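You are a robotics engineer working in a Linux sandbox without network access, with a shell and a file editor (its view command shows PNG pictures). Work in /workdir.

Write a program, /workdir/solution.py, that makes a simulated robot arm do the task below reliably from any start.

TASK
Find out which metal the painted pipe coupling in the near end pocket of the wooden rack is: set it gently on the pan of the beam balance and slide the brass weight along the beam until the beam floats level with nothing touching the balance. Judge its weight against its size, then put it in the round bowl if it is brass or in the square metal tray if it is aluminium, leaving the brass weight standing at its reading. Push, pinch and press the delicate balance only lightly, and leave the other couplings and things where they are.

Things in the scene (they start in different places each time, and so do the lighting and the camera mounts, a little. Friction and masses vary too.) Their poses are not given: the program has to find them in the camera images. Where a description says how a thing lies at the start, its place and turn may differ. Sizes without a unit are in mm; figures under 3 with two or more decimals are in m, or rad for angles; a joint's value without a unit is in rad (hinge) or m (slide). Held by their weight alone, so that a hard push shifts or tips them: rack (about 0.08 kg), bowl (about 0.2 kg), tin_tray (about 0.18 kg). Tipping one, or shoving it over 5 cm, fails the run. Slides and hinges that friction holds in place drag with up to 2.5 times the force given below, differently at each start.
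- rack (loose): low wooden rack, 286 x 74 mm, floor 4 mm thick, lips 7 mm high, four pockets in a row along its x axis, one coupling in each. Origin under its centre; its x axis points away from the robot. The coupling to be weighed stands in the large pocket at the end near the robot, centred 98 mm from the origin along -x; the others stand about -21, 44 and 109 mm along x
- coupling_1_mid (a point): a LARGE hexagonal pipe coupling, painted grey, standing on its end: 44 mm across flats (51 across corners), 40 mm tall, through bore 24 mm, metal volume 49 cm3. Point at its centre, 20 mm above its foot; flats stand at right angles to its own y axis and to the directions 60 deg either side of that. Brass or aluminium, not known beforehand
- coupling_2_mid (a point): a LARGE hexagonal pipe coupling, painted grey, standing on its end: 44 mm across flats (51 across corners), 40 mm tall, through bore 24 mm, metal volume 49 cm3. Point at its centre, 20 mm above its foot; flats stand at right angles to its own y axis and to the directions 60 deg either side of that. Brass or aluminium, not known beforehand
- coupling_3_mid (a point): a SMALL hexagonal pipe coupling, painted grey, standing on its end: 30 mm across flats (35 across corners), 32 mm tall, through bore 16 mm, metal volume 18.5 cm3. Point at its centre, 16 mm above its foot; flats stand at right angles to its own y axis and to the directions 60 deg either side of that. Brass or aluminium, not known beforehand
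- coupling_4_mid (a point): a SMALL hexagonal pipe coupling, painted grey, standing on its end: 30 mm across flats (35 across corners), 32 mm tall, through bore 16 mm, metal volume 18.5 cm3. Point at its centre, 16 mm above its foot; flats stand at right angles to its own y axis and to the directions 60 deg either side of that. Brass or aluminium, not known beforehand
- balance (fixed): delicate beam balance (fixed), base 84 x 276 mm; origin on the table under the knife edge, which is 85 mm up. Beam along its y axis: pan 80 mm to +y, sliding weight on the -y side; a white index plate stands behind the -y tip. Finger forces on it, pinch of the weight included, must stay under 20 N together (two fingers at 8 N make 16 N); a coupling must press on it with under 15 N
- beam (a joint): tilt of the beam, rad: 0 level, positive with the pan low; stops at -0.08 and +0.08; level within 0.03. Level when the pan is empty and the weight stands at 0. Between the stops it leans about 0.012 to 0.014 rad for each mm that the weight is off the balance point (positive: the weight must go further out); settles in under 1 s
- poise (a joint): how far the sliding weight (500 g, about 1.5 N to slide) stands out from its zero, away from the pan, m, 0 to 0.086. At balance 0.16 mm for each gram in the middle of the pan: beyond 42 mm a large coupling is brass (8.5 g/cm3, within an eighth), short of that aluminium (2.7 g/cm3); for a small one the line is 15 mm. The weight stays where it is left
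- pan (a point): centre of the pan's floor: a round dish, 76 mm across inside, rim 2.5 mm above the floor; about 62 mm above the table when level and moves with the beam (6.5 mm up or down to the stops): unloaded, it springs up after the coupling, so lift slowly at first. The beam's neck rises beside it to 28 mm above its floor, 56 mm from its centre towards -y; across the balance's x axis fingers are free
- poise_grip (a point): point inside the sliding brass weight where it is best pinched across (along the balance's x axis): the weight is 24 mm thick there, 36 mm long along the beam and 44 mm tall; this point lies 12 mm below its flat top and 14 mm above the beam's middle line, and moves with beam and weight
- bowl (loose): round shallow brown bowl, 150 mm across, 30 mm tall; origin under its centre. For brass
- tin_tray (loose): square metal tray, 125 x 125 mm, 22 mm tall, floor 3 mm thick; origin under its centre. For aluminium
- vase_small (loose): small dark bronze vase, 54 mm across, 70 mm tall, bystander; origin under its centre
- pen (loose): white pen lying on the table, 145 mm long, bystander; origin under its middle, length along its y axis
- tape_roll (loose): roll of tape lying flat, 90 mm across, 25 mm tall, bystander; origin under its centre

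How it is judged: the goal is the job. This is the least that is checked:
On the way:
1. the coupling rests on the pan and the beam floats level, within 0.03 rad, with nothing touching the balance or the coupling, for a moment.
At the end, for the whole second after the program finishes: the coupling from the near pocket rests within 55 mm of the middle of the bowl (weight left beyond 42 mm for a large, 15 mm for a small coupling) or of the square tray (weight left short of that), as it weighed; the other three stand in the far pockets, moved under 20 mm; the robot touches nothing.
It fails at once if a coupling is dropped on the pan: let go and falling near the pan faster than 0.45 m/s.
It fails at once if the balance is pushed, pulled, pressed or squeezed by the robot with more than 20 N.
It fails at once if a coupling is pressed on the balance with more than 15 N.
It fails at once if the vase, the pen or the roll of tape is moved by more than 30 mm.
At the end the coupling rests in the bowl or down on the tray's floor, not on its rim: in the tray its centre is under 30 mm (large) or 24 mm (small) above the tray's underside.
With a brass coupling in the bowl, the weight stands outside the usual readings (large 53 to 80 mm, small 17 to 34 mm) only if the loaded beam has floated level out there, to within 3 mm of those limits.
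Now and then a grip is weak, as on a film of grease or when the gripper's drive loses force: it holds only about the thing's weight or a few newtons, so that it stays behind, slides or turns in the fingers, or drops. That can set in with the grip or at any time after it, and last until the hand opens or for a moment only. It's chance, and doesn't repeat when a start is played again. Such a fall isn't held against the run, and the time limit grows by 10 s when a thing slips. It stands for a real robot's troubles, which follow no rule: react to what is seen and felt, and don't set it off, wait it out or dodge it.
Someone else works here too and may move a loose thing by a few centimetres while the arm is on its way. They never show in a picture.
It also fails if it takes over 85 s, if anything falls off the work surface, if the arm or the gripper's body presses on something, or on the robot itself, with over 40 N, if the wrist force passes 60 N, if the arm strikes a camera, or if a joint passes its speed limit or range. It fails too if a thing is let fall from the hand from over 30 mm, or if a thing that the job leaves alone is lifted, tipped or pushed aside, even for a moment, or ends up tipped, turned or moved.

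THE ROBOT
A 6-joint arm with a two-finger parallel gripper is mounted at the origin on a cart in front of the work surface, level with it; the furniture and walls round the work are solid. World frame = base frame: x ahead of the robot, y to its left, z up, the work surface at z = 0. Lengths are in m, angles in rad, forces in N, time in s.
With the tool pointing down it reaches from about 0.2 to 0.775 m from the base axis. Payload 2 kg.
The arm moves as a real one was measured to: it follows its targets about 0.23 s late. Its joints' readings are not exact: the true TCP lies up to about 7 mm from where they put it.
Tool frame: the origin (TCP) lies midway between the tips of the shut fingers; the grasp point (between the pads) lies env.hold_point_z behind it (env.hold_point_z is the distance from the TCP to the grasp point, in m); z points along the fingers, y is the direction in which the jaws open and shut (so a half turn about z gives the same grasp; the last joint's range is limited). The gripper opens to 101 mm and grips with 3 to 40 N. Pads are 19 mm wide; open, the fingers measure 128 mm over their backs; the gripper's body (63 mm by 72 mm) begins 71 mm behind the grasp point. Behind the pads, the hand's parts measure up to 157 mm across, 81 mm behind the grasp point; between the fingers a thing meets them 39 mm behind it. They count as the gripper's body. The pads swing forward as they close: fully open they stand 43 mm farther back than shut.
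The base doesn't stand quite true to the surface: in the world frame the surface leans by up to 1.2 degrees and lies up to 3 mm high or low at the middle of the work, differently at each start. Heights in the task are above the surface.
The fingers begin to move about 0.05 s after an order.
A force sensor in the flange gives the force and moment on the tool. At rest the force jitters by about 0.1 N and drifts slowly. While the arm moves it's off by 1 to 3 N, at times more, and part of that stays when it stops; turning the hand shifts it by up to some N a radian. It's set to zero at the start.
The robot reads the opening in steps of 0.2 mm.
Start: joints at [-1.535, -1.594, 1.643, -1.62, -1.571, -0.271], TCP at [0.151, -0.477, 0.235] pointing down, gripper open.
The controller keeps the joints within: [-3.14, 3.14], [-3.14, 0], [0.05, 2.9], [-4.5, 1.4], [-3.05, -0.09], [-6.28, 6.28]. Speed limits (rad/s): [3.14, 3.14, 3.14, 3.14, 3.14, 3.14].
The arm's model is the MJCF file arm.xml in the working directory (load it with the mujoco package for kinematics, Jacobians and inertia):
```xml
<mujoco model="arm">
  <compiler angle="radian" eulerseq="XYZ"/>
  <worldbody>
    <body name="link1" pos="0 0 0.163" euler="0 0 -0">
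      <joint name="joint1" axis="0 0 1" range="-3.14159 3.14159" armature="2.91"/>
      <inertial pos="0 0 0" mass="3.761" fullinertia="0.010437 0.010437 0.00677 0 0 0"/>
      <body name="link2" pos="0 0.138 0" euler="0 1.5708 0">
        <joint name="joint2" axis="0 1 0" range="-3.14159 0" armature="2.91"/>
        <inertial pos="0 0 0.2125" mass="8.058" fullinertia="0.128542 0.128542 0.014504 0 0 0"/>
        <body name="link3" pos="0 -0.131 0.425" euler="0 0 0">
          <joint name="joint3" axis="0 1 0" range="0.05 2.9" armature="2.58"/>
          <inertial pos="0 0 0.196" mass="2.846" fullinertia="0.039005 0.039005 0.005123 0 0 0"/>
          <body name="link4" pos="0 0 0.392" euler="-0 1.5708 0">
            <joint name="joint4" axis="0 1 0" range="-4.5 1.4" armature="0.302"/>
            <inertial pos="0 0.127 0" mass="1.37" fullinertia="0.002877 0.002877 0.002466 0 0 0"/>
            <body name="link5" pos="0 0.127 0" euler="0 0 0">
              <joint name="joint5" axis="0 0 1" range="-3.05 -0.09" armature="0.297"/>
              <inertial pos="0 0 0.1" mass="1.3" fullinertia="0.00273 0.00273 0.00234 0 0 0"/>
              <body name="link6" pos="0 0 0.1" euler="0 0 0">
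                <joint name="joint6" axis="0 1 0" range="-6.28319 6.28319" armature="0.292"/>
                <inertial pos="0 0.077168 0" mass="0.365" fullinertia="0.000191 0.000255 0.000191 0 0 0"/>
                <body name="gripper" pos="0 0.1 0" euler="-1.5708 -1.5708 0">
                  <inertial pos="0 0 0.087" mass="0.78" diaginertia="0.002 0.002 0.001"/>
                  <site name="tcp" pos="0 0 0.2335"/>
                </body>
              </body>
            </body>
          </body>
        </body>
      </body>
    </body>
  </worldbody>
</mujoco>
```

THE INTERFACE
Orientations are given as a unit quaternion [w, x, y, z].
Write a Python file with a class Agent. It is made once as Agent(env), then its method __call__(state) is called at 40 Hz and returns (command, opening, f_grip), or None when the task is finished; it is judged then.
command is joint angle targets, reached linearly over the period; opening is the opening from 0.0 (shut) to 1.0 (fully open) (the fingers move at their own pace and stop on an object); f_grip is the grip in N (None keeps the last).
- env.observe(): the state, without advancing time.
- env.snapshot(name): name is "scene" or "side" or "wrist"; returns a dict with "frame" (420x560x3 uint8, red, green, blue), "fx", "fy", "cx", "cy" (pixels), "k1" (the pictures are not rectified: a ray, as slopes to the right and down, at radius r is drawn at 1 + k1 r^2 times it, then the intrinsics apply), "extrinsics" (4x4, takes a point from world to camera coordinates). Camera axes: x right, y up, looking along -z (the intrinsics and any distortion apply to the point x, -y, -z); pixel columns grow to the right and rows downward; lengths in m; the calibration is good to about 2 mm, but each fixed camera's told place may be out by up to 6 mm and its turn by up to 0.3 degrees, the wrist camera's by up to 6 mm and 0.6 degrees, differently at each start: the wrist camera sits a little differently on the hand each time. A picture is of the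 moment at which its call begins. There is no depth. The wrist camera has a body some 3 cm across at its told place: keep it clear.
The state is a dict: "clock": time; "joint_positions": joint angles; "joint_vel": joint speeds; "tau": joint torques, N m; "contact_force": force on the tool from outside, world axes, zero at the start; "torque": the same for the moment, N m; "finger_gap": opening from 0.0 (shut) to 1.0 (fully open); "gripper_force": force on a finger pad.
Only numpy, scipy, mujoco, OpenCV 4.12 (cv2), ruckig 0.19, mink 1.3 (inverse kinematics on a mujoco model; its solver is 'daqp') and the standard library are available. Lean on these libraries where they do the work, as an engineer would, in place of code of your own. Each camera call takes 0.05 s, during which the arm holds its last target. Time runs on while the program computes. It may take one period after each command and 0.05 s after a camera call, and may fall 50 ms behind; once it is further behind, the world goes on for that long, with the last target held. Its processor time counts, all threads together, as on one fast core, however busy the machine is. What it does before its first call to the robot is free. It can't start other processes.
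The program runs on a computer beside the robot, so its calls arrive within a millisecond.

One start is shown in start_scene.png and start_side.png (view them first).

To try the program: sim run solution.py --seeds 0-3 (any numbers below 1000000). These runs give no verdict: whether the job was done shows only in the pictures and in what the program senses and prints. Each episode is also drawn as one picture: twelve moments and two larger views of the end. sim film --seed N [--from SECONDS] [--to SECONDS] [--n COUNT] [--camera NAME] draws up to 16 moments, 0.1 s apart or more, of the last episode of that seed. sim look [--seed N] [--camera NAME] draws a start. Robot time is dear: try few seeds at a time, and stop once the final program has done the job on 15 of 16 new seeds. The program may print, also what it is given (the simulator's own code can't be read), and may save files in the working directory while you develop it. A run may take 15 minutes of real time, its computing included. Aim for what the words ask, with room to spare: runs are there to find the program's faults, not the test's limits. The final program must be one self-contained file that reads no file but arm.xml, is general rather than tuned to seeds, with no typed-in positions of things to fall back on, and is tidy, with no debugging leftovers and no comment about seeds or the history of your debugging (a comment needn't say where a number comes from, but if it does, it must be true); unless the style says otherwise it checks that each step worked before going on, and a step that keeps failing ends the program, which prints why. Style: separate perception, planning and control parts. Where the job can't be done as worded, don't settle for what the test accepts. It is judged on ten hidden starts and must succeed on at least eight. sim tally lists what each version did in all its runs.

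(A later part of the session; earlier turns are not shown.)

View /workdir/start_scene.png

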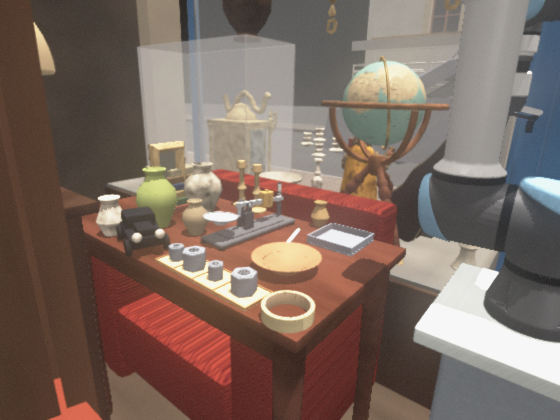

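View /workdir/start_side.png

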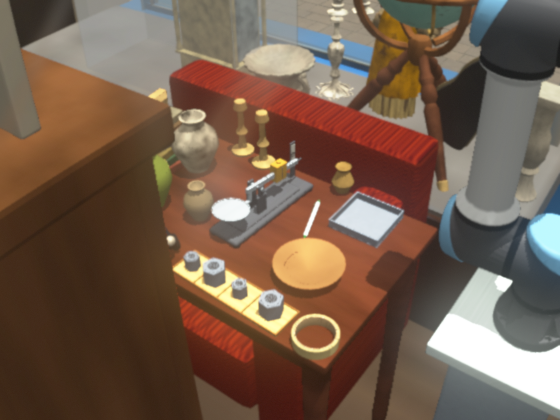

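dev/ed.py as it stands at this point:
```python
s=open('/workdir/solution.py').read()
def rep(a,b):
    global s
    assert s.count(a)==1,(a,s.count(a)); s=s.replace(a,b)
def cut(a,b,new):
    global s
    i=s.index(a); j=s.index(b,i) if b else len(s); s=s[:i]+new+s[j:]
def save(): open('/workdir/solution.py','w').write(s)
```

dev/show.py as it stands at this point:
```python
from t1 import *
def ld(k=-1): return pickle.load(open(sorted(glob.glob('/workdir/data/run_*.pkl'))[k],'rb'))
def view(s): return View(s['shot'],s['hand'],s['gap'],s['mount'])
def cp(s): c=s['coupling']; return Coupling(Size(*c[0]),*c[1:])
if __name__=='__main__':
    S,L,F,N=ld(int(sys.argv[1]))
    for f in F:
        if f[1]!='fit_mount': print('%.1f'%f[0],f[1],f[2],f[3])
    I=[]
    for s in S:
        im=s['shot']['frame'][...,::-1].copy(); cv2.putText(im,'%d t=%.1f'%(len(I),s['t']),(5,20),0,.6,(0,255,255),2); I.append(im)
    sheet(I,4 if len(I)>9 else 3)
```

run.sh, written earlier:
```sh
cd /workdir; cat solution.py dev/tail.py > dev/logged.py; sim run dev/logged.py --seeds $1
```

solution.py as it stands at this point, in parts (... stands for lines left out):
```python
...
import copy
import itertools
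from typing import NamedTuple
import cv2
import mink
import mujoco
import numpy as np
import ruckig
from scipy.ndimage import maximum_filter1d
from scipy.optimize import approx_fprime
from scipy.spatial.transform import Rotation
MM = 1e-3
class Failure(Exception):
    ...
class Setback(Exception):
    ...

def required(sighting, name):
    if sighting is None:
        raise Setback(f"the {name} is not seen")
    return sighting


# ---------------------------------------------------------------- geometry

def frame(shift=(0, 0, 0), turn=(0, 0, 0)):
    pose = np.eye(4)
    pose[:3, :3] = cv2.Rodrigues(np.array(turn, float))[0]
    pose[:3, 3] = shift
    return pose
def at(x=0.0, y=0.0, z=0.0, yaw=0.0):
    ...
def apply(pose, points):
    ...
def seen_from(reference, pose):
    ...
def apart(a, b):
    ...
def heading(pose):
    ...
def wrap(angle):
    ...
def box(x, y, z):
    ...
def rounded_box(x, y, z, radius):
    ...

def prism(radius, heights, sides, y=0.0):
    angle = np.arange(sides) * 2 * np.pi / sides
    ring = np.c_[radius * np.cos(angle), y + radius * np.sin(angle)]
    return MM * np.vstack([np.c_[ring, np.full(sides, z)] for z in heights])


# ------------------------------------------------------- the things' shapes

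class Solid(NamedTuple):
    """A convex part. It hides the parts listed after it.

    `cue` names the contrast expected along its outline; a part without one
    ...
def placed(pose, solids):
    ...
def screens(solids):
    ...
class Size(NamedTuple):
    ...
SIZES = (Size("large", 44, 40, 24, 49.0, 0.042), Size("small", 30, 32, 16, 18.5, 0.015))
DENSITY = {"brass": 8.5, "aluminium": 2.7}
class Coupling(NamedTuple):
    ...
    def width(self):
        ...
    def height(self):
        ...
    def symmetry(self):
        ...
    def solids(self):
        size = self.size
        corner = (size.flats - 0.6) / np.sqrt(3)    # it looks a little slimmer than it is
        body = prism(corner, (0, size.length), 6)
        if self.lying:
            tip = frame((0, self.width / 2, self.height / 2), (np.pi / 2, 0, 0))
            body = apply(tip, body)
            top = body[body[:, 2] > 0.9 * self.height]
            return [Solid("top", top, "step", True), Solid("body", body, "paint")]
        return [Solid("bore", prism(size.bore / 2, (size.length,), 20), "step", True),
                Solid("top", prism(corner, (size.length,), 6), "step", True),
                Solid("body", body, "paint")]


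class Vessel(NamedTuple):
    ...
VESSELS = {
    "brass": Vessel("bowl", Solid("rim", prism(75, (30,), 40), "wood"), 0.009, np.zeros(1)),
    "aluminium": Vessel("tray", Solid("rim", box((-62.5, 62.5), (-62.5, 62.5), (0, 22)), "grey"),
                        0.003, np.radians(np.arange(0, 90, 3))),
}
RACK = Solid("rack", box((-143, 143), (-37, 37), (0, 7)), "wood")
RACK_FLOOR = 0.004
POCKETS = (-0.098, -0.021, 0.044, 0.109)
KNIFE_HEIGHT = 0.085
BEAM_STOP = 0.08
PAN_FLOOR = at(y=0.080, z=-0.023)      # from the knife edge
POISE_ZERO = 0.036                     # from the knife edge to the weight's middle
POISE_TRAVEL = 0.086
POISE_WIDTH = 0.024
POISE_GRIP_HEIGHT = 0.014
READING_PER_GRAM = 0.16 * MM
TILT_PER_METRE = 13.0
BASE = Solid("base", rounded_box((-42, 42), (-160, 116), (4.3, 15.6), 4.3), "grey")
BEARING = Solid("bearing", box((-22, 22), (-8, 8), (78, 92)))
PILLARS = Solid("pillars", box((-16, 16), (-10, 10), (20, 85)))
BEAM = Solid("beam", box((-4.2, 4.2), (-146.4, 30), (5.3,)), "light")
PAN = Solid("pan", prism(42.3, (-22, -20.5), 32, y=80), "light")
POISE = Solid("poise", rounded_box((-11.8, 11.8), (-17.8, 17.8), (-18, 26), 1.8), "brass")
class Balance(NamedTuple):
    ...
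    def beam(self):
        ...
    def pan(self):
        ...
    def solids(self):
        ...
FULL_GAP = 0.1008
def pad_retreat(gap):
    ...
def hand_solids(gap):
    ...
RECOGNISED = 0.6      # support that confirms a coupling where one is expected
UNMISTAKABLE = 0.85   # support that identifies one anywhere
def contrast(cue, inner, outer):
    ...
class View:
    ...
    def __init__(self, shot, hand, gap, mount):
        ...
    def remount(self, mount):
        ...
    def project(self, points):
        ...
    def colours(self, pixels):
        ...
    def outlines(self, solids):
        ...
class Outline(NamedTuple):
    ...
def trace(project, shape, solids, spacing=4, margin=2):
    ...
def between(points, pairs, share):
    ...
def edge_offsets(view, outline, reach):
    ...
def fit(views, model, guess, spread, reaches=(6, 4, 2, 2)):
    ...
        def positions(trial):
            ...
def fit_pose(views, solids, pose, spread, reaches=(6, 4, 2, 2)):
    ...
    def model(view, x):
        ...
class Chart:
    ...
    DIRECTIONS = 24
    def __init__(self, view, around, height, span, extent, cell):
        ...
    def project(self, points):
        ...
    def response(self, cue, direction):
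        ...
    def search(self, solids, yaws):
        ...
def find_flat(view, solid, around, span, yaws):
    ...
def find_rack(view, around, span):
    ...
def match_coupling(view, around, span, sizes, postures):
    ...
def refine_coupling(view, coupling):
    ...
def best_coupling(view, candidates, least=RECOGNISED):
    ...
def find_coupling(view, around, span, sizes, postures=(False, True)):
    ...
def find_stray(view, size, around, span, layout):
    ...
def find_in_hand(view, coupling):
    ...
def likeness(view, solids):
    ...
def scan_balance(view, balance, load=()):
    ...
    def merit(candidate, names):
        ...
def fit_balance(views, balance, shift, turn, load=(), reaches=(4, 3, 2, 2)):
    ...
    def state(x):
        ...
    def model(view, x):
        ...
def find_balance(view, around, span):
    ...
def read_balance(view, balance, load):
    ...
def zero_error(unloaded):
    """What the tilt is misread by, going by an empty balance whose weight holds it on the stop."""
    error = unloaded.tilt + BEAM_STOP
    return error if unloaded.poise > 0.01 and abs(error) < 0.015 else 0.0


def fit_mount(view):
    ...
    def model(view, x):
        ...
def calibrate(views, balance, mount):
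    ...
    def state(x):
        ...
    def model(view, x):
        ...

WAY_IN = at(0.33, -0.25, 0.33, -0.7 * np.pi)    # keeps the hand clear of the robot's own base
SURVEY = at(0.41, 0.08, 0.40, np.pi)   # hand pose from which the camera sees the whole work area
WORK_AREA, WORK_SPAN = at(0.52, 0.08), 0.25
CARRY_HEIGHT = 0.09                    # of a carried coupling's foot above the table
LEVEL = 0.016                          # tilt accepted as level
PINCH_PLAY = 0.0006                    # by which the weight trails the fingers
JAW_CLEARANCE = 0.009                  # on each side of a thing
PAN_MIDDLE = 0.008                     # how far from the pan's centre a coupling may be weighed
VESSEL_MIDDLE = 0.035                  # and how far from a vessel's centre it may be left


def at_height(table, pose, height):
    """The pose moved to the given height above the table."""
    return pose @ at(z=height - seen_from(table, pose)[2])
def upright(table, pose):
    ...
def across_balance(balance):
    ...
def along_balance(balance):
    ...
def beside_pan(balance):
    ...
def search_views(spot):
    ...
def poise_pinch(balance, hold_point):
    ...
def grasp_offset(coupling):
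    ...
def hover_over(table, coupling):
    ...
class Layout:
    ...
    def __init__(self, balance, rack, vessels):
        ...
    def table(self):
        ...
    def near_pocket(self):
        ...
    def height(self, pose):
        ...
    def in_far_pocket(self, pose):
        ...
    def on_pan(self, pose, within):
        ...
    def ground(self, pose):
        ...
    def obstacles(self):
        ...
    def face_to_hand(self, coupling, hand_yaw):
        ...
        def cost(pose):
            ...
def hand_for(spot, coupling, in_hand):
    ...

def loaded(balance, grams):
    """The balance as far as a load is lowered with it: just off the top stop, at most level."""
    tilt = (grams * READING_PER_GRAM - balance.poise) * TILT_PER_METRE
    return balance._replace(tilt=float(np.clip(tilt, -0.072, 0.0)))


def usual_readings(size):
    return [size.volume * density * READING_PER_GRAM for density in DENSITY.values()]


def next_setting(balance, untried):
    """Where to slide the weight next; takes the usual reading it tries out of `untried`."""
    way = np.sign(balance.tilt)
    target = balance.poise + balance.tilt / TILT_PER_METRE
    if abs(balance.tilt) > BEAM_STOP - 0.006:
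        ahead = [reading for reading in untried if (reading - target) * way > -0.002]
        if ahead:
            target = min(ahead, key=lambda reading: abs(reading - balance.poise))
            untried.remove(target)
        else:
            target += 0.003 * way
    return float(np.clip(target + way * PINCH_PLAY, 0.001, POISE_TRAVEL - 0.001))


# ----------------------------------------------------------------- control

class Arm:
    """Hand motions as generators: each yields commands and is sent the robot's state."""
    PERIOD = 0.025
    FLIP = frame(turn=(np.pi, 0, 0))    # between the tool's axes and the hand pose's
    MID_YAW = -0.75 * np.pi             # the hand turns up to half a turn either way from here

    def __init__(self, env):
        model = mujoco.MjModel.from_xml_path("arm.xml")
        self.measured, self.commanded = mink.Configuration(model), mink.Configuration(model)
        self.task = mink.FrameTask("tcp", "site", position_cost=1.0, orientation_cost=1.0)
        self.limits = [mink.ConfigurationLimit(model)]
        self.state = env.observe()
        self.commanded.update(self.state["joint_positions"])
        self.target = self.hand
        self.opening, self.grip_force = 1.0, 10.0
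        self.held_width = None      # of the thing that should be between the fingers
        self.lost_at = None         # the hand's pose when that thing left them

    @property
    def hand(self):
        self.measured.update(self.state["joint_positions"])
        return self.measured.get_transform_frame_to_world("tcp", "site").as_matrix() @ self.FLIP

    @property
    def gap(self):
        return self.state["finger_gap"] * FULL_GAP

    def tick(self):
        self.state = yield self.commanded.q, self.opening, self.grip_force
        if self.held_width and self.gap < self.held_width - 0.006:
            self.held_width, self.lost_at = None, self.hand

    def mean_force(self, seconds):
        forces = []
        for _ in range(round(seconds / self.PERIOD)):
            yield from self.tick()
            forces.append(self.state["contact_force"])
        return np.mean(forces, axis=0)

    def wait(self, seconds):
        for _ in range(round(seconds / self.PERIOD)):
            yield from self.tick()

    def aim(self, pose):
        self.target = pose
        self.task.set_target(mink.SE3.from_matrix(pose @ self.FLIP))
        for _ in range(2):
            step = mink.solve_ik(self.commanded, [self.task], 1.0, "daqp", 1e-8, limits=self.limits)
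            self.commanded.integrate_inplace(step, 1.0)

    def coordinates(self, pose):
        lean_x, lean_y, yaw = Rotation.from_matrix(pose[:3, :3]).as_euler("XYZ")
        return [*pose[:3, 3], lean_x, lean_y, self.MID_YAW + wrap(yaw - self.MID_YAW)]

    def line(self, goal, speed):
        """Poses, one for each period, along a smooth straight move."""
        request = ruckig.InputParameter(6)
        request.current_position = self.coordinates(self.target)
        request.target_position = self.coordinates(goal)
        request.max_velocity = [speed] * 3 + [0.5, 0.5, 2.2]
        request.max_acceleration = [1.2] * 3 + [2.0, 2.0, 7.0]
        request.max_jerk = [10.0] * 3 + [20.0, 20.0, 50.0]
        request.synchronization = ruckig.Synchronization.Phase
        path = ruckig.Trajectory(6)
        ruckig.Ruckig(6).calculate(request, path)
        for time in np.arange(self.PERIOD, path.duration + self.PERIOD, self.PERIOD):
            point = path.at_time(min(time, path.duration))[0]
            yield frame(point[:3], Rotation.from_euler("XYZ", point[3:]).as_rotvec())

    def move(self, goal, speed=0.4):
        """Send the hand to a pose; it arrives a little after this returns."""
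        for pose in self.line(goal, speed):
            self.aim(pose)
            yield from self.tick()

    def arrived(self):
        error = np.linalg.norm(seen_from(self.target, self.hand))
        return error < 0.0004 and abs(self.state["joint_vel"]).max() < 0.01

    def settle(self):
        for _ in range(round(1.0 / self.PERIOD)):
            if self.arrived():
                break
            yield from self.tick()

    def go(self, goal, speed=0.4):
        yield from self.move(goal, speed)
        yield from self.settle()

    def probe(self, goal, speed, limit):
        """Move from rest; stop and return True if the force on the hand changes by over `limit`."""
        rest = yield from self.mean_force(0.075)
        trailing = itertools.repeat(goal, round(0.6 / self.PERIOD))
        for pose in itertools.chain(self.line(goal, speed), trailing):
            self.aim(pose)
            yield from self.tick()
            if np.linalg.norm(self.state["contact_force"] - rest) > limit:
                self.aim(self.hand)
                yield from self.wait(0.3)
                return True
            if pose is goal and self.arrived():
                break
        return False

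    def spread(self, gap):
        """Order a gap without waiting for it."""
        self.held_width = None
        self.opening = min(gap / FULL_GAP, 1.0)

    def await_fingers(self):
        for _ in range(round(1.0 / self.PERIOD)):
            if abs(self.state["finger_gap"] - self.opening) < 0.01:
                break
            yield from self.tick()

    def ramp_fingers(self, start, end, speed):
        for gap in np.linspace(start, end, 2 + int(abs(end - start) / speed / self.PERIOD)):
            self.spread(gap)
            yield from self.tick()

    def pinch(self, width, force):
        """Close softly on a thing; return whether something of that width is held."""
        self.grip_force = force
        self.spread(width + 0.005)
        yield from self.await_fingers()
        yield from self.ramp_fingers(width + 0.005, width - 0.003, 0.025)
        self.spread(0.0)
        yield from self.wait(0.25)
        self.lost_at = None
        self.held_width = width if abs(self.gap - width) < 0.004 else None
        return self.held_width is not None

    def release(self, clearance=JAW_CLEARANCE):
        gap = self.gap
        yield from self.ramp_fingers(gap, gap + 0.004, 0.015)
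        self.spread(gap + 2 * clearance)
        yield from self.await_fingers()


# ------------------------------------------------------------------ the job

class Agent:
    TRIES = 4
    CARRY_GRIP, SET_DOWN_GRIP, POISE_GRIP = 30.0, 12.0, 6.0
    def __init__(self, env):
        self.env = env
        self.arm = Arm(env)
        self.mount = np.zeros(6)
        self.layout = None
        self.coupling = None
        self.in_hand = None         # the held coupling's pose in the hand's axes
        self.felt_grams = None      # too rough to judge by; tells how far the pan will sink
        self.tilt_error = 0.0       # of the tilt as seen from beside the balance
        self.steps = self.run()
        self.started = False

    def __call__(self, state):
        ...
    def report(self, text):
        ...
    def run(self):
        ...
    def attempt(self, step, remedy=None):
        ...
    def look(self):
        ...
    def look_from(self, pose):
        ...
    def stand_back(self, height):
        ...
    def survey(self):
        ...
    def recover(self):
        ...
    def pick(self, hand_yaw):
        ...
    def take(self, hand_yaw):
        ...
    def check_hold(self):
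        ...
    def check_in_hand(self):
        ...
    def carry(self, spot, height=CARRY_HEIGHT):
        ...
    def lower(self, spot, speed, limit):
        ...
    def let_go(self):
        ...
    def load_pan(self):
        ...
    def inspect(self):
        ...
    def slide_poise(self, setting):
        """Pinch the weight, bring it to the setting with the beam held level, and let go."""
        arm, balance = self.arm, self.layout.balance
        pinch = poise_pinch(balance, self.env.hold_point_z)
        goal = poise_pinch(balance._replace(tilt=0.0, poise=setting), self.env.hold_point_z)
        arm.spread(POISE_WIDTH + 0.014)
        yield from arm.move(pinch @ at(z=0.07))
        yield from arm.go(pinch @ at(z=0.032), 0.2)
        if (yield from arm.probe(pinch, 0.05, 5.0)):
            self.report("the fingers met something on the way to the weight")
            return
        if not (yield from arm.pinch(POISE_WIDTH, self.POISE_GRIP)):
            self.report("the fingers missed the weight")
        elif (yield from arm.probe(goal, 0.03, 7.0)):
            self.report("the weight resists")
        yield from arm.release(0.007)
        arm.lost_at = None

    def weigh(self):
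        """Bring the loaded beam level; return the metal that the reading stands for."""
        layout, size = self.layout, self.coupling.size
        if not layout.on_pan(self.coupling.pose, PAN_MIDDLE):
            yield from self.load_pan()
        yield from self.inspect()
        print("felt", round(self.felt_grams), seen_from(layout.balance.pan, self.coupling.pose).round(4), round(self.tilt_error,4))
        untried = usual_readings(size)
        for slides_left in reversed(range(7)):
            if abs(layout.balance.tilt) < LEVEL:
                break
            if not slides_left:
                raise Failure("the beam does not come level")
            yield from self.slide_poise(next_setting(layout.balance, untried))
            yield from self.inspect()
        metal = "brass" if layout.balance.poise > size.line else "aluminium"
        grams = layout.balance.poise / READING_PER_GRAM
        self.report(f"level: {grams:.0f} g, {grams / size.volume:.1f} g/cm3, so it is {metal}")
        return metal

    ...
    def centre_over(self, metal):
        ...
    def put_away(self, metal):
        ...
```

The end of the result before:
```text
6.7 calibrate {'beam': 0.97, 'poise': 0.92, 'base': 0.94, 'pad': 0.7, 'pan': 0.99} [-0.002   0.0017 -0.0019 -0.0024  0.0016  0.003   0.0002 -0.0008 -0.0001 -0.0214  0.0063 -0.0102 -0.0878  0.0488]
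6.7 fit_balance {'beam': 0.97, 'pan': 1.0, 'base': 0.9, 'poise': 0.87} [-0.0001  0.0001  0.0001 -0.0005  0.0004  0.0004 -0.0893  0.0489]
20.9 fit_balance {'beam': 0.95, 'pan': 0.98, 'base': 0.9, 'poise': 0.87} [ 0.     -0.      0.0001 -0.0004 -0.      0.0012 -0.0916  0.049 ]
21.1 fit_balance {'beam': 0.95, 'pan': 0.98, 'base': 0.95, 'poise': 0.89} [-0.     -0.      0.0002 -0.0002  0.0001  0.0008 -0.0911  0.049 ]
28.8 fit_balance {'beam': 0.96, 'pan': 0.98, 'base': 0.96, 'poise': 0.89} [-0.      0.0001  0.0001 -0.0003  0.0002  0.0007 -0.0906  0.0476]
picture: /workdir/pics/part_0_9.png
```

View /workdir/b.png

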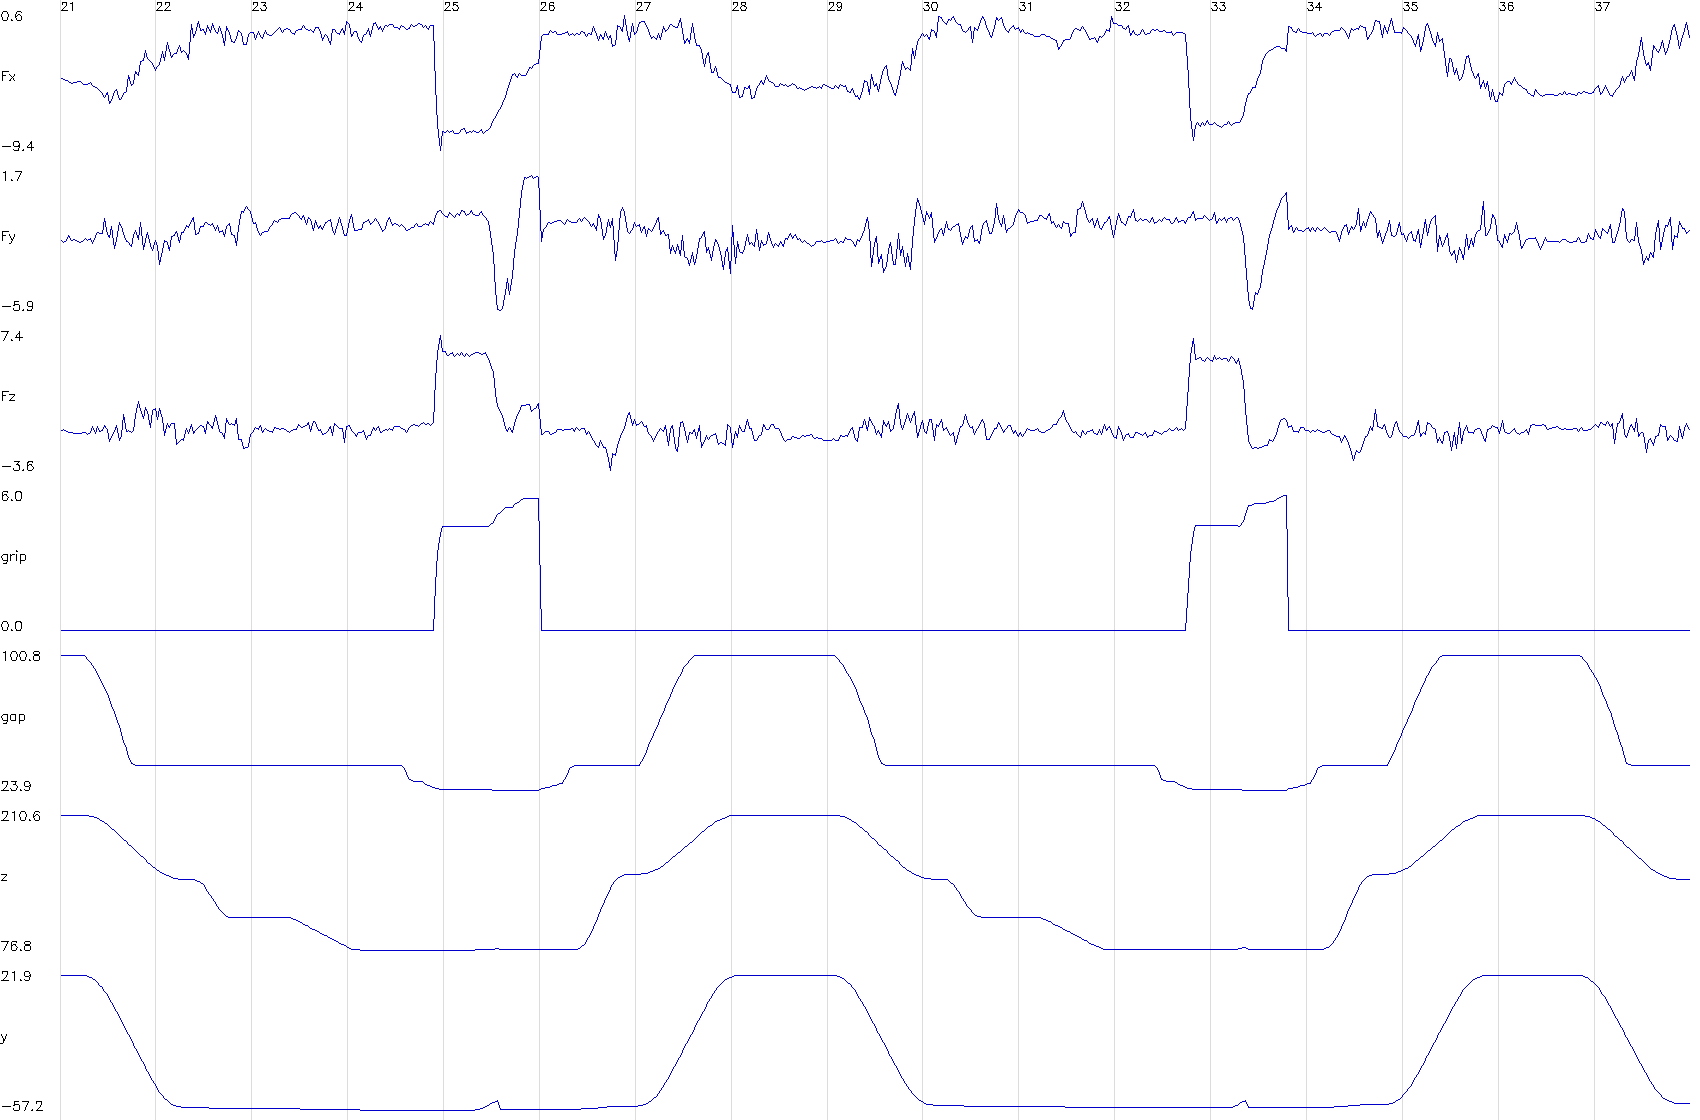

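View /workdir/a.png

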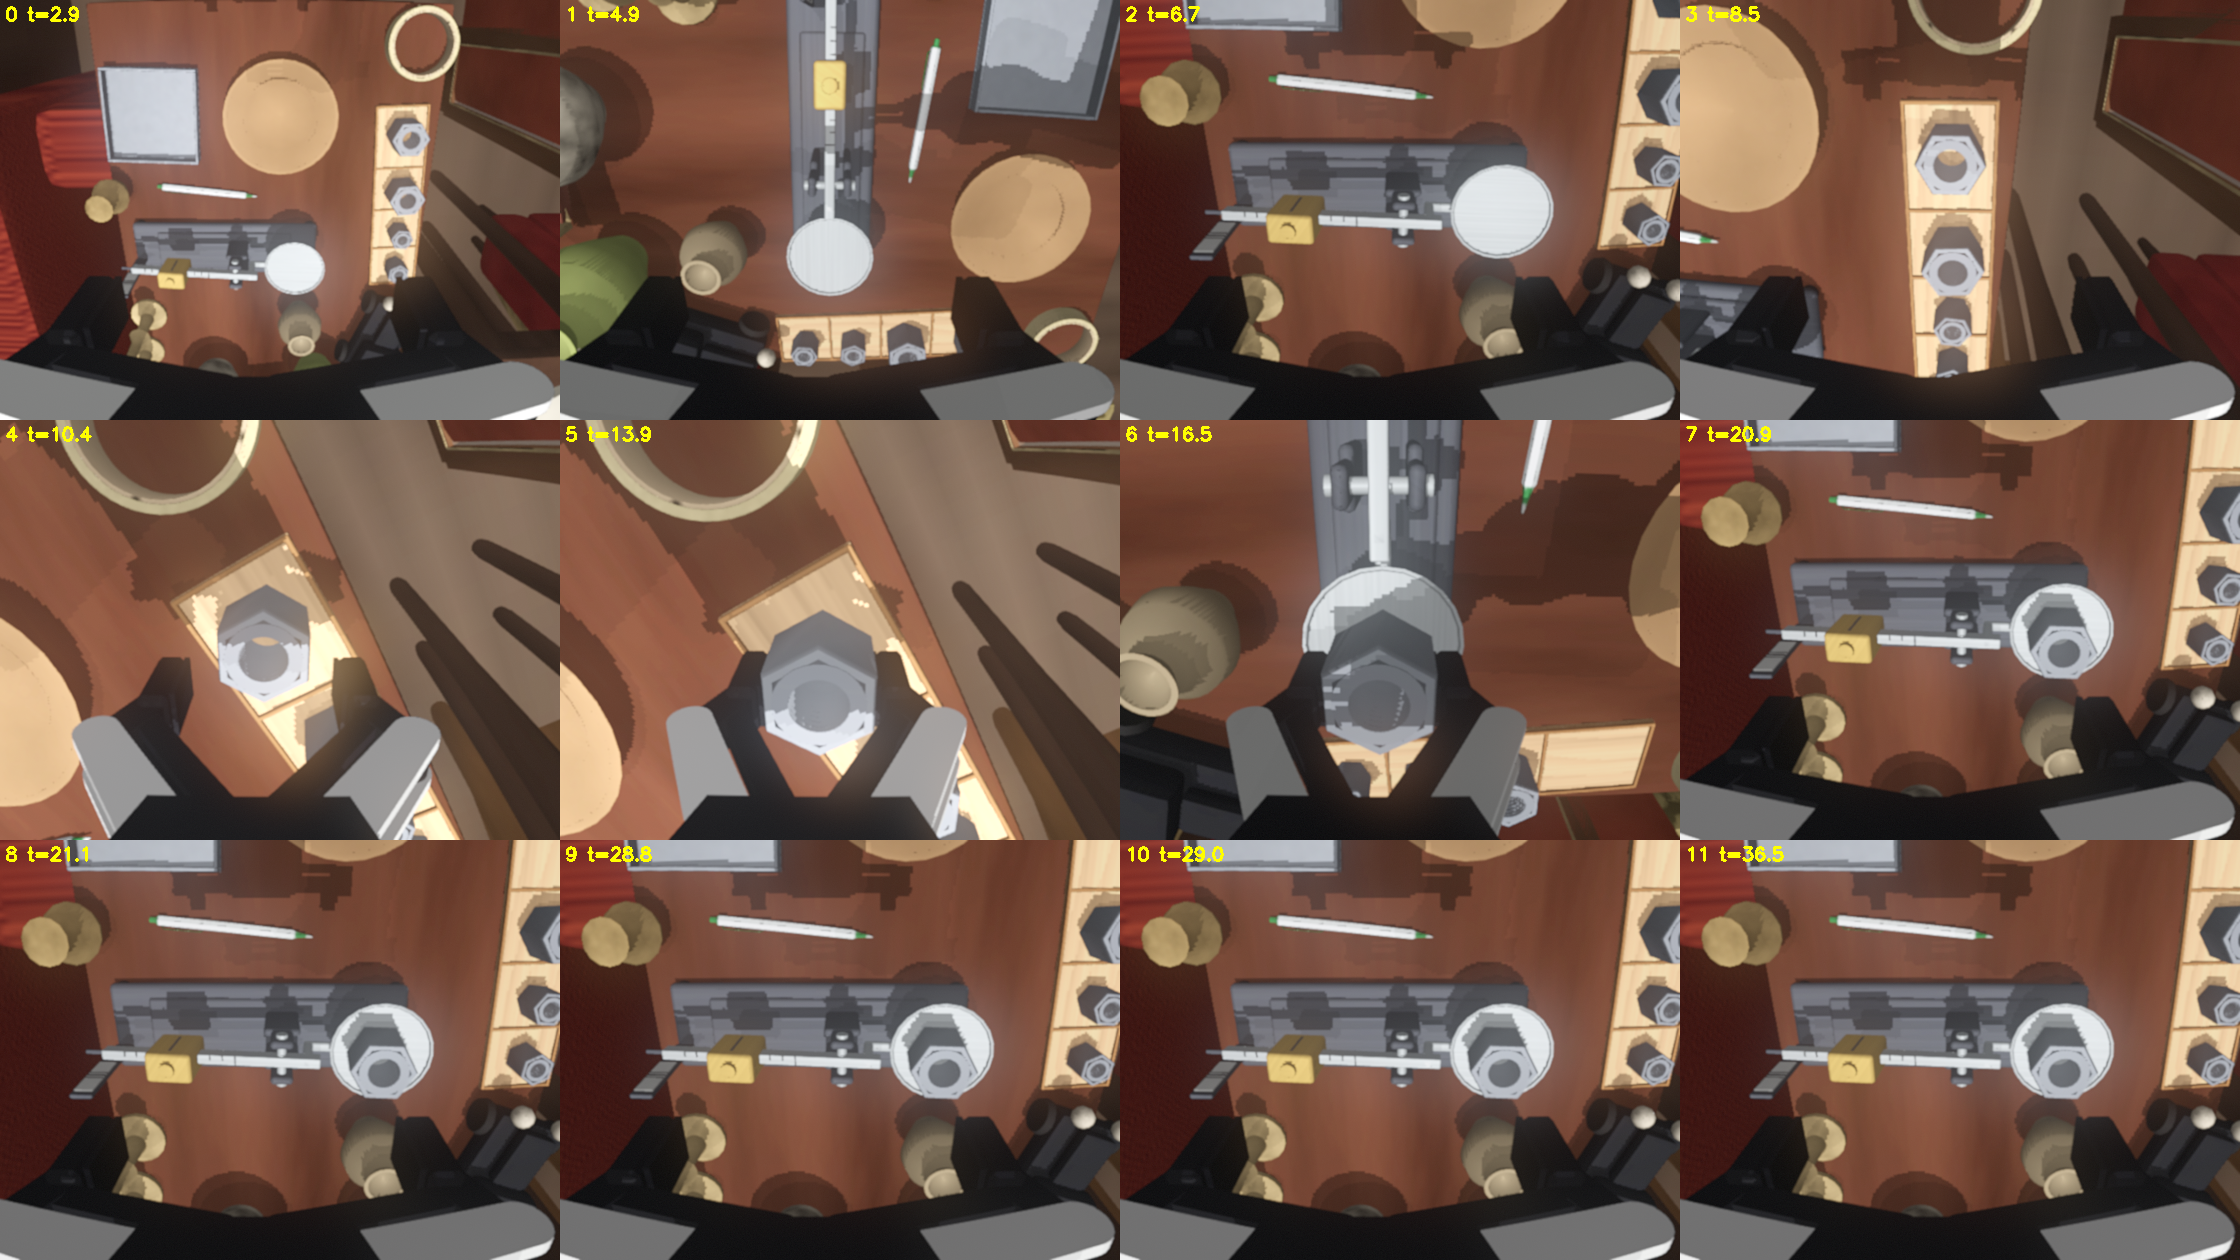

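```bash
cd /workdir/dev; python - <<'E'
from ed import *
rep('size.flats - 0.6','size.flats - 0.8')
cut('def usual_readings','# ------------------------------','''def next_setting(readings, size):
    """Where to slide the weight next, given the balance as it was read so far."""
    last = readings[-1]
    way = np.sign(last.tilt)
    target = last.poise + last.tilt / TILT_PER_METRE
    if abs(last.tilt) > BEAM_STOP - 0.006:
        # On a stop the beam only bounds the balance point: try what a metal would read, if it can be.
        low = max((r.poise + r.tilt / TILT_PER_METRE for r in readings if r.tilt > 0), default=0.0)
        high = min((r.poise + r.tilt / TILT_PER_METRE for r in readings if r.tilt < 0),
                   default=POISE_TRAVEL)
        usual = [size.volume * density * READING_PER_GRAM for density in DENSITY.values()]
        target = min((reading for reading in usual if low - 0.002 < reading < high + 0.002),
                     key=lambda reading: abs(reading - last.poise), default=target + 0.002 * way)
    return float(np.clip(target + way * PINCH_PLAY, 0.001, POISE_TRAVEL - 0.001))


''')
cut('        untried = usual','        metal = "brass"','''        readings = [layout.balance]
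        while abs(layout.balance.tilt) > LEVEL:
            if len(readings) > self.SLIDES:
                raise Failure("the beam does not come level")
            yield from self.slide_poise(next_setting(readings, size))
            yield from self.inspect()
            readings.append(layout.balance)
''')
rep('    TRIES = 4\n','    TRIES, SLIDES = 4, 6\n')
rep('30.0, 12.0, 6.0','30.0, 12.0, 5.0')
rep('''    def probe(self, goal, speed, limit):
        """Move from rest; stop and return True if the force on the hand changes by over `limit`."""
        rest = yield from self.mean_force(0.075)
''','''    def probe(self, goal, speed, limit, rest=None):
        """Move from standstill; stop and return True if the force leaves `rest` by over `limit`."""
        if rest is None:
            rest = yield from self.mean_force(0.075)
''')
rep('''    def spread(self, gap):''','''    def centre(self, rest):
        """Give way along the jaws until both fingers bear alike; return how far that was."""
        shift = 0.0
        for _ in range(round(2.0 / self.PERIOD)):
            sideways = (self.state["contact_force"] - rest) @ self.target[:3, 1]
            if abs(sideways) < 2.0:
                break
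            step = self.GIVE * sideways * self.PERIOD
            shift += step
            self.aim(self.target @ at(y=step))
            yield from self.tick()
        return shift

    def spread(self, gap):''')
rep('''    MID_YAW =''','''    GIVE = 0.15 * MM                    # m/s for each N while centring a pinch
    MID_YAW =''')
cut('        pinch = poise_pinch(balance, self','    def weigh','''        pinch = poise_pinch(balance, self.env.hold_point_z) @ at(y=self.pinch_shift)
        goal = poise_pinch(balance._replace(tilt=0.0, poise=setting), self.env.hold_point_z)
        arm.spread(POISE_WIDTH + 2 * POISE_CLEARANCE)
        yield from arm.move(pinch @ at(z=0.07))
        yield from arm.go(pinch @ at(z=0.032), 0.2)
        if (yield from arm.probe(pinch, 0.05, 5.0)):
            self.report("the fingers met something on the way to the weight")
            return
        rest = yield from arm.mean_force(0.1)
        if (yield from arm.pinch(POISE_WIDTH, self.POISE_GRIP)):
            self.pinch_shift += yield from arm.centre(rest)
            if (yield from arm.probe(goal @ at(y=self.pinch_shift), 0.03, 8.0, rest)):
                self.report("the weight resists")
        else:
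            self.report("the fingers missed the weight")
        yield from arm.release(POISE_CLEARANCE)
        print("shift", round(self.pinch_shift,5))
        arm.lost_at = None

''')
rep('''        self.steps = self.run()''','''        self.pinch_shift = 0.0      # along the jaws, from the weight as seen to the weight as felt
        self.steps = self.run()''')
rep('''JAW_CLEARANCE = 0.009                  # on each side of a thing
''','''JAW_CLEARANCE = 0.009                  # on each side of a coupling
POISE_CLEARANCE = 0.007                # on each side of the weight
''')
save()
E
bash run.sh 9,11-15 || true
```

```text
seed 9: ran (54.45 s, 0.42 s of it while the program computed)
  peaks (forces smoothed over 0.04 s; joint_speed as a share of its limit): {'wrist_N': 10.97, 'joint_speed': 0.82}; upsets: ['bowl was moved 22 mm at 9.8 s']
  printed:
      8.5 s  the coupling is large
     21.2 s  weight at 49.0 mm, beam at -0.081 rad
    felt 209 [ 0.0001 -0.0026  0.0001] -0.0107
    shift -0.00062
     31.0 s  weight at 21.4 mm, beam at +0.022 rad
    shift -0.00062
     39.1 s  weight at 23.0 mm, beam at +0.003 rad
     39.1 s  level: 144 g, 2.9 g/cm3, so it is aluminium
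    touch True [ 0.0002  0.0002 -0.0018]
     53.1 s  done: the coupling is in the tray
    data/run_17992229234.pkl
seed 11: ran (52.27 s, 0.44 s of it while the program computed)
  peaks (forces smoothed over 0.04 s; joint_speed as a share of its limit): {'wrist_N': 4.48, 'joint_speed': 0.82}
  printed:
      8.4 s  the coupling is small
     20.7 s  weight at 41.9 mm, beam at -0.080 rad
    felt 175 [ 0.     -0.0022 -0.    ] -0.0001
    shift -0.00017
     29.7 s  weight at 25.4 mm, beam at -0.026 rad
    shift -0.00017
     37.7 s  weight at 23.4 mm, beam at -0.002 rad
     37.7 s  level: 146 g, 7.9 g/cm3, so it is brass
    touch True [-0.0002  0.0001 -0.0004]
     50.9 s  done: the coupling is in the bowl
    data/run_17992229196.pkl
seed 12: ran (53.11 s, 0.43 s of it while the program computed)
  peaks (forces smoothed over 0.04 s; joint_speed as a share of its limit): {'wrist_N': 8.23, 'joint_speed': 0.82}
  printed:
      8.6 s  the coupling is large
     21.0 s  weight at 37.1 mm, beam at -0.081 rad
    felt 196 [ 0.0002 -0.0015 -0.0001] -0.0053
    shift 0.0
     29.5 s  weight at 21.5 mm, beam at -0.030 rad
    shift 0.0
     37.6 s  weight at 19.2 mm, beam at -0.004 rad
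     37.6 s  level: 120 g, 2.4 g/cm3, so it is aluminium
    touch True [ 0.0002  0.0001 -0.0024]
     51.8 s  done: the coupling is in the tray
    data/run_17992229172.pkl
seed 13: ran (44.23 s, 0.45 s of it while the program computed)
  peaks (forces smoothed over 0.04 s; joint_speed as a share of its limit): {'wrist_N': 8.1, 'joint_speed': 0.83}; upsets: ['bowl was moved 32 mm at 6.1 s']
  printed:
      8.5 s  the coupling is large
     20.8 s  weight at 39.4 mm, beam at -0.080 rad
    felt 145 [ 0.0004 -0.0005 -0.0004] -0.0034
    shift 0.0
     29.5 s  weight at 21.7 mm, beam at -0.003 rad
     29.5 s  level: 136 g, 2.8 g/cm3, so it is aluminium
    touch True [ 0.0008  0.0002 -0.    ]
     42.9 s  done: the coupling is in the tray
    data/run_17992229131.pkl
seed 14: ran (46.94 s, 0.42 s of it while the program computed)
  peaks (forces smoothed over 0.04 s; joint_speed as a share of its limit): {'wrist_N': 5.32, 'joint_speed': 0.82}
  printed:
      8.5 s  the coupling is large
     22.8 s  weight at 46.8 mm, beam at +0.079 rad
    felt 496 [-0.0009 -0.0029 -0.0003] 0.0003
    shift 0.0
     31.5 s  weight at 66.1 mm, beam at -0.011 rad
     31.5 s  level: 413 g, 8.4 g/cm3, so it is brass
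    touch True [-0.0002 -0.0003  0.0011]
     45.6 s  done: the coupling is in the bowl
    data/run_17992229741.pkl
seed 15: ran (50.52 s, 0.42 s of it while the program computed)
  peaks (forces smoothed over 0.04 s; joint_speed as a share of its limit): {'wrist_N': 4.97, 'joint_speed': 0.82}
  printed:
      8.5 s  the coupling is large
     14.7 s  the grip is weak; letting go to grip again
     26.1 s  weight at 38.8 mm, beam at -0.079 rad
    felt 157 [ 0.0002 -0.0023  0.0001] -0.0104
    shift -0.00013
     35.1 s  weight at 21.1 mm, beam at -0.007 rad
     35.1 s  level: 132 g, 2.7 g/cm3, so it is aluminium
    touch True [-0.0001 -0.     -0.0025]
     49.2 s  done: the coupling is in the tray
    data/run_17992229884.pkl
seed 9 drawn, picture: /workdir/pics/film_20_9.png
seed 11 drawn, picture: /workdir/pics/film_20_11.png
seed 12 drawn, picture: /workdir/pics/film_20_12.png
seed 13 drawn, picture: /workdir/pics/film_20_13.png
seed 14 drawn, picture: /workdir/pics/film_20_14.png
seed 15 drawn, picture: /workdir/pics/film_20_15.png
6 run
```

```bash
cd /workdir; sed -i 's/abs(error) < 0.015/abs(error) < 0.025/' solution.py; cat > dev/drop.py <<'E'

_B=Agent
class Agent(_B):
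    """drops the coupling once, DELAY s after carry number WHICH begins"""
    n=0; t0=None
    def carry(s,*a,**k):
        s.n+=1
        if s.n==WHICH: s.t0=s.arm.state['clock']+DELAY
        return super().carry(*a,**k)
    def __call__(s,st):
        r=super().__call__(st)
        if r and s.t0 and s.t0<st['clock']<s.t0+.3: return r[0],(s.coupling.width+.006)/FULL_GAP,r[2]
        return r
E
cat > dev/rundrop.sh <<'E'
cd /workdir; (cat solution.py dev/tail.py; echo "WHICH=$2;DELAY=$3"; cat dev/drop.py) > dev/dropping.py; sim run dev/dropping.py --seeds $1
E
bash dev/rundrop.sh 13 2 0.7; bash dev/rundrop.sh 11 5 0.3
```

```text
seed 13: ran (66.76 s, 1.43 s of it while the program computed)
  peaks (forces smoothed over 0.04 s; joint_speed as a share of its limit): {'wrist_N': 5.94, 'joint_speed': 0.83}; upsets: ['bowl was moved 32 mm at 6.0 s']
  printed:
      8.5 s  the coupling is large
     15.5 s  the coupling slipped out of the fingers; trying again
     18.3 s  found it standing 159 mm from where it was last known
     33.9 s  weight at 39.2 mm, beam at +0.080 rad
    felt 471 [ 0.0002 -0.0003 -0.0004] -0.0033
    shift -8e-05
     43.1 s  weight at 66.3 mm, beam at -0.042 rad
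    shift -8e-05
     51.2 s  weight at 63.5 mm, beam at -0.007 rad
     51.2 s  level: 397 g, 8.1 g/cm3, so it is brass
    touch True [-0.     -0.0001  0.0003]
     65.4 s  done: the coupling is in the bowl
    data/run_17992230964.pkl
seed 13 drawn, picture: /workdir/pics/film_21_13.png
1 run
seed 11: stopped at 50.48 s: the force at the wrist passed 60 N (50.48 s, 1.33 s of it while the program computed)
  peaks (forces smoothed over 0.04 s; joint_speed as a share of its limit): {'wrist_N': 65.3, 'joint_speed': 0.82}
  printed:
      8.3 s  the coupling is small
     20.7 s  weight at 41.9 mm, beam at -0.080 rad
    felt 206 [ 0.     -0.0023 -0.    ] -0.0
    shift -0.00019
     29.7 s  weight at 25.4 mm, beam at -0.025 rad
    shift -0.00019
     37.7 s  weight at 23.4 mm, beam at -0.002 rad
     37.7 s  level: 146 g, 7.9 g/cm3, so it is brass
     44.7 s  the coupling slipped out of the fingers; trying again
     47.5 s  found it lying 116 mm from where it was last known
seed 11 drawn, picture: /workdir/pics/film_22_11.png
1 run
```

```bash
cd /workdir/dev; python show.py -1 | grep -E "^18" | cut -c1-120;  python -c "
import cv2; i=cv2.imread('../a.png'); cv2.imwrite('../a.png',i[420:1260])"; cd ..; sim film --seed 11 --from 43.5 --to 50.4 --n 12 --camera side
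```

View /workdir/a.png

View /workdir/pics/film_22_11.png

```text
18.3 fit_pose {'rack': 0.45} [ 0.0004 -0.0008 -0.0002  0.      0.     -0.0002]
18.3 fit_balance {'poise': 0.9, 'pan': 0.95, 'beam': 1.0, 'base': 0.96} [ 0.0002  0.0001  0.0002 -0.0006 -0.      0.0002
18.3 fit_pose {'bore': 1.0, 'body': 0.96, 'top': 1.0} [ 0.0007 -0.0004  0.0002  0.0003  0.0005  0.0378]
18.3 fit_pose {'body': 0.73, 'top': 0.59} [ 0.0009  0.0001  0.0001 -0.0002 -0.0001  0.0188]
18.3 fit_pose {'bore': 1.0, 'body': 0.98, 'top': 1.0} [-0.0003 -0.0008  0.0002  0.0004  0.0005  0.0362]
18.3 fit_pose {'body': 0.67, 'top': 0.44} [ 0.     -0.0004  0.     -0.0002  0.0002 -0.0743]
18.3 fit_pose {'bore': 0.15, 'body': 0.67, 'top': 0.55} [-0.0005 -0.0014 -0.     -0.     -0.0001  0.0266]
18.3 fit_pose {'body': 0.98, 'top': 0.46} [-0.0008  0.0008 -0.      0.     -0.0002 -0.0462]
18.3 fit_pose {'bore': 0.29, 'body': 0.57, 'top': 0.57} [-0.0004 -0.0006 -0.0001  0.      0.0001 -0.0619]
18.3 fit_pose {'body': 0.38, 'top': 0.47} [-0.0006 -0.0007 -0.      0.0001 -0.      0.0529]
18.3 fit_pose {'bore': 0.29, 'body': 0.44, 'top': 0.5} [ 0.0006 -0.0001 -0.0001 -0.     -0.      0.0902]
18.3 fit_pose {'body': 0.58, 'top': 0.3} [ 0.0008 -0.0004  0.      0.     -0.0001 -0.0811]
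18.3 fit_pose {'bore': 0.0, 'body': 0.16, 'top': 0.6} [ 0.0003  0.0005  0.0001 -0.0002 -0.     -0.0535]
18.3 fit_pose {'body': 0.33, 'top': 0.32} [ 0.0002  0.0008 -0.0001  0.0001 -0.     -0.0174]
picture: /workdir/pics/part_1_11.png
```

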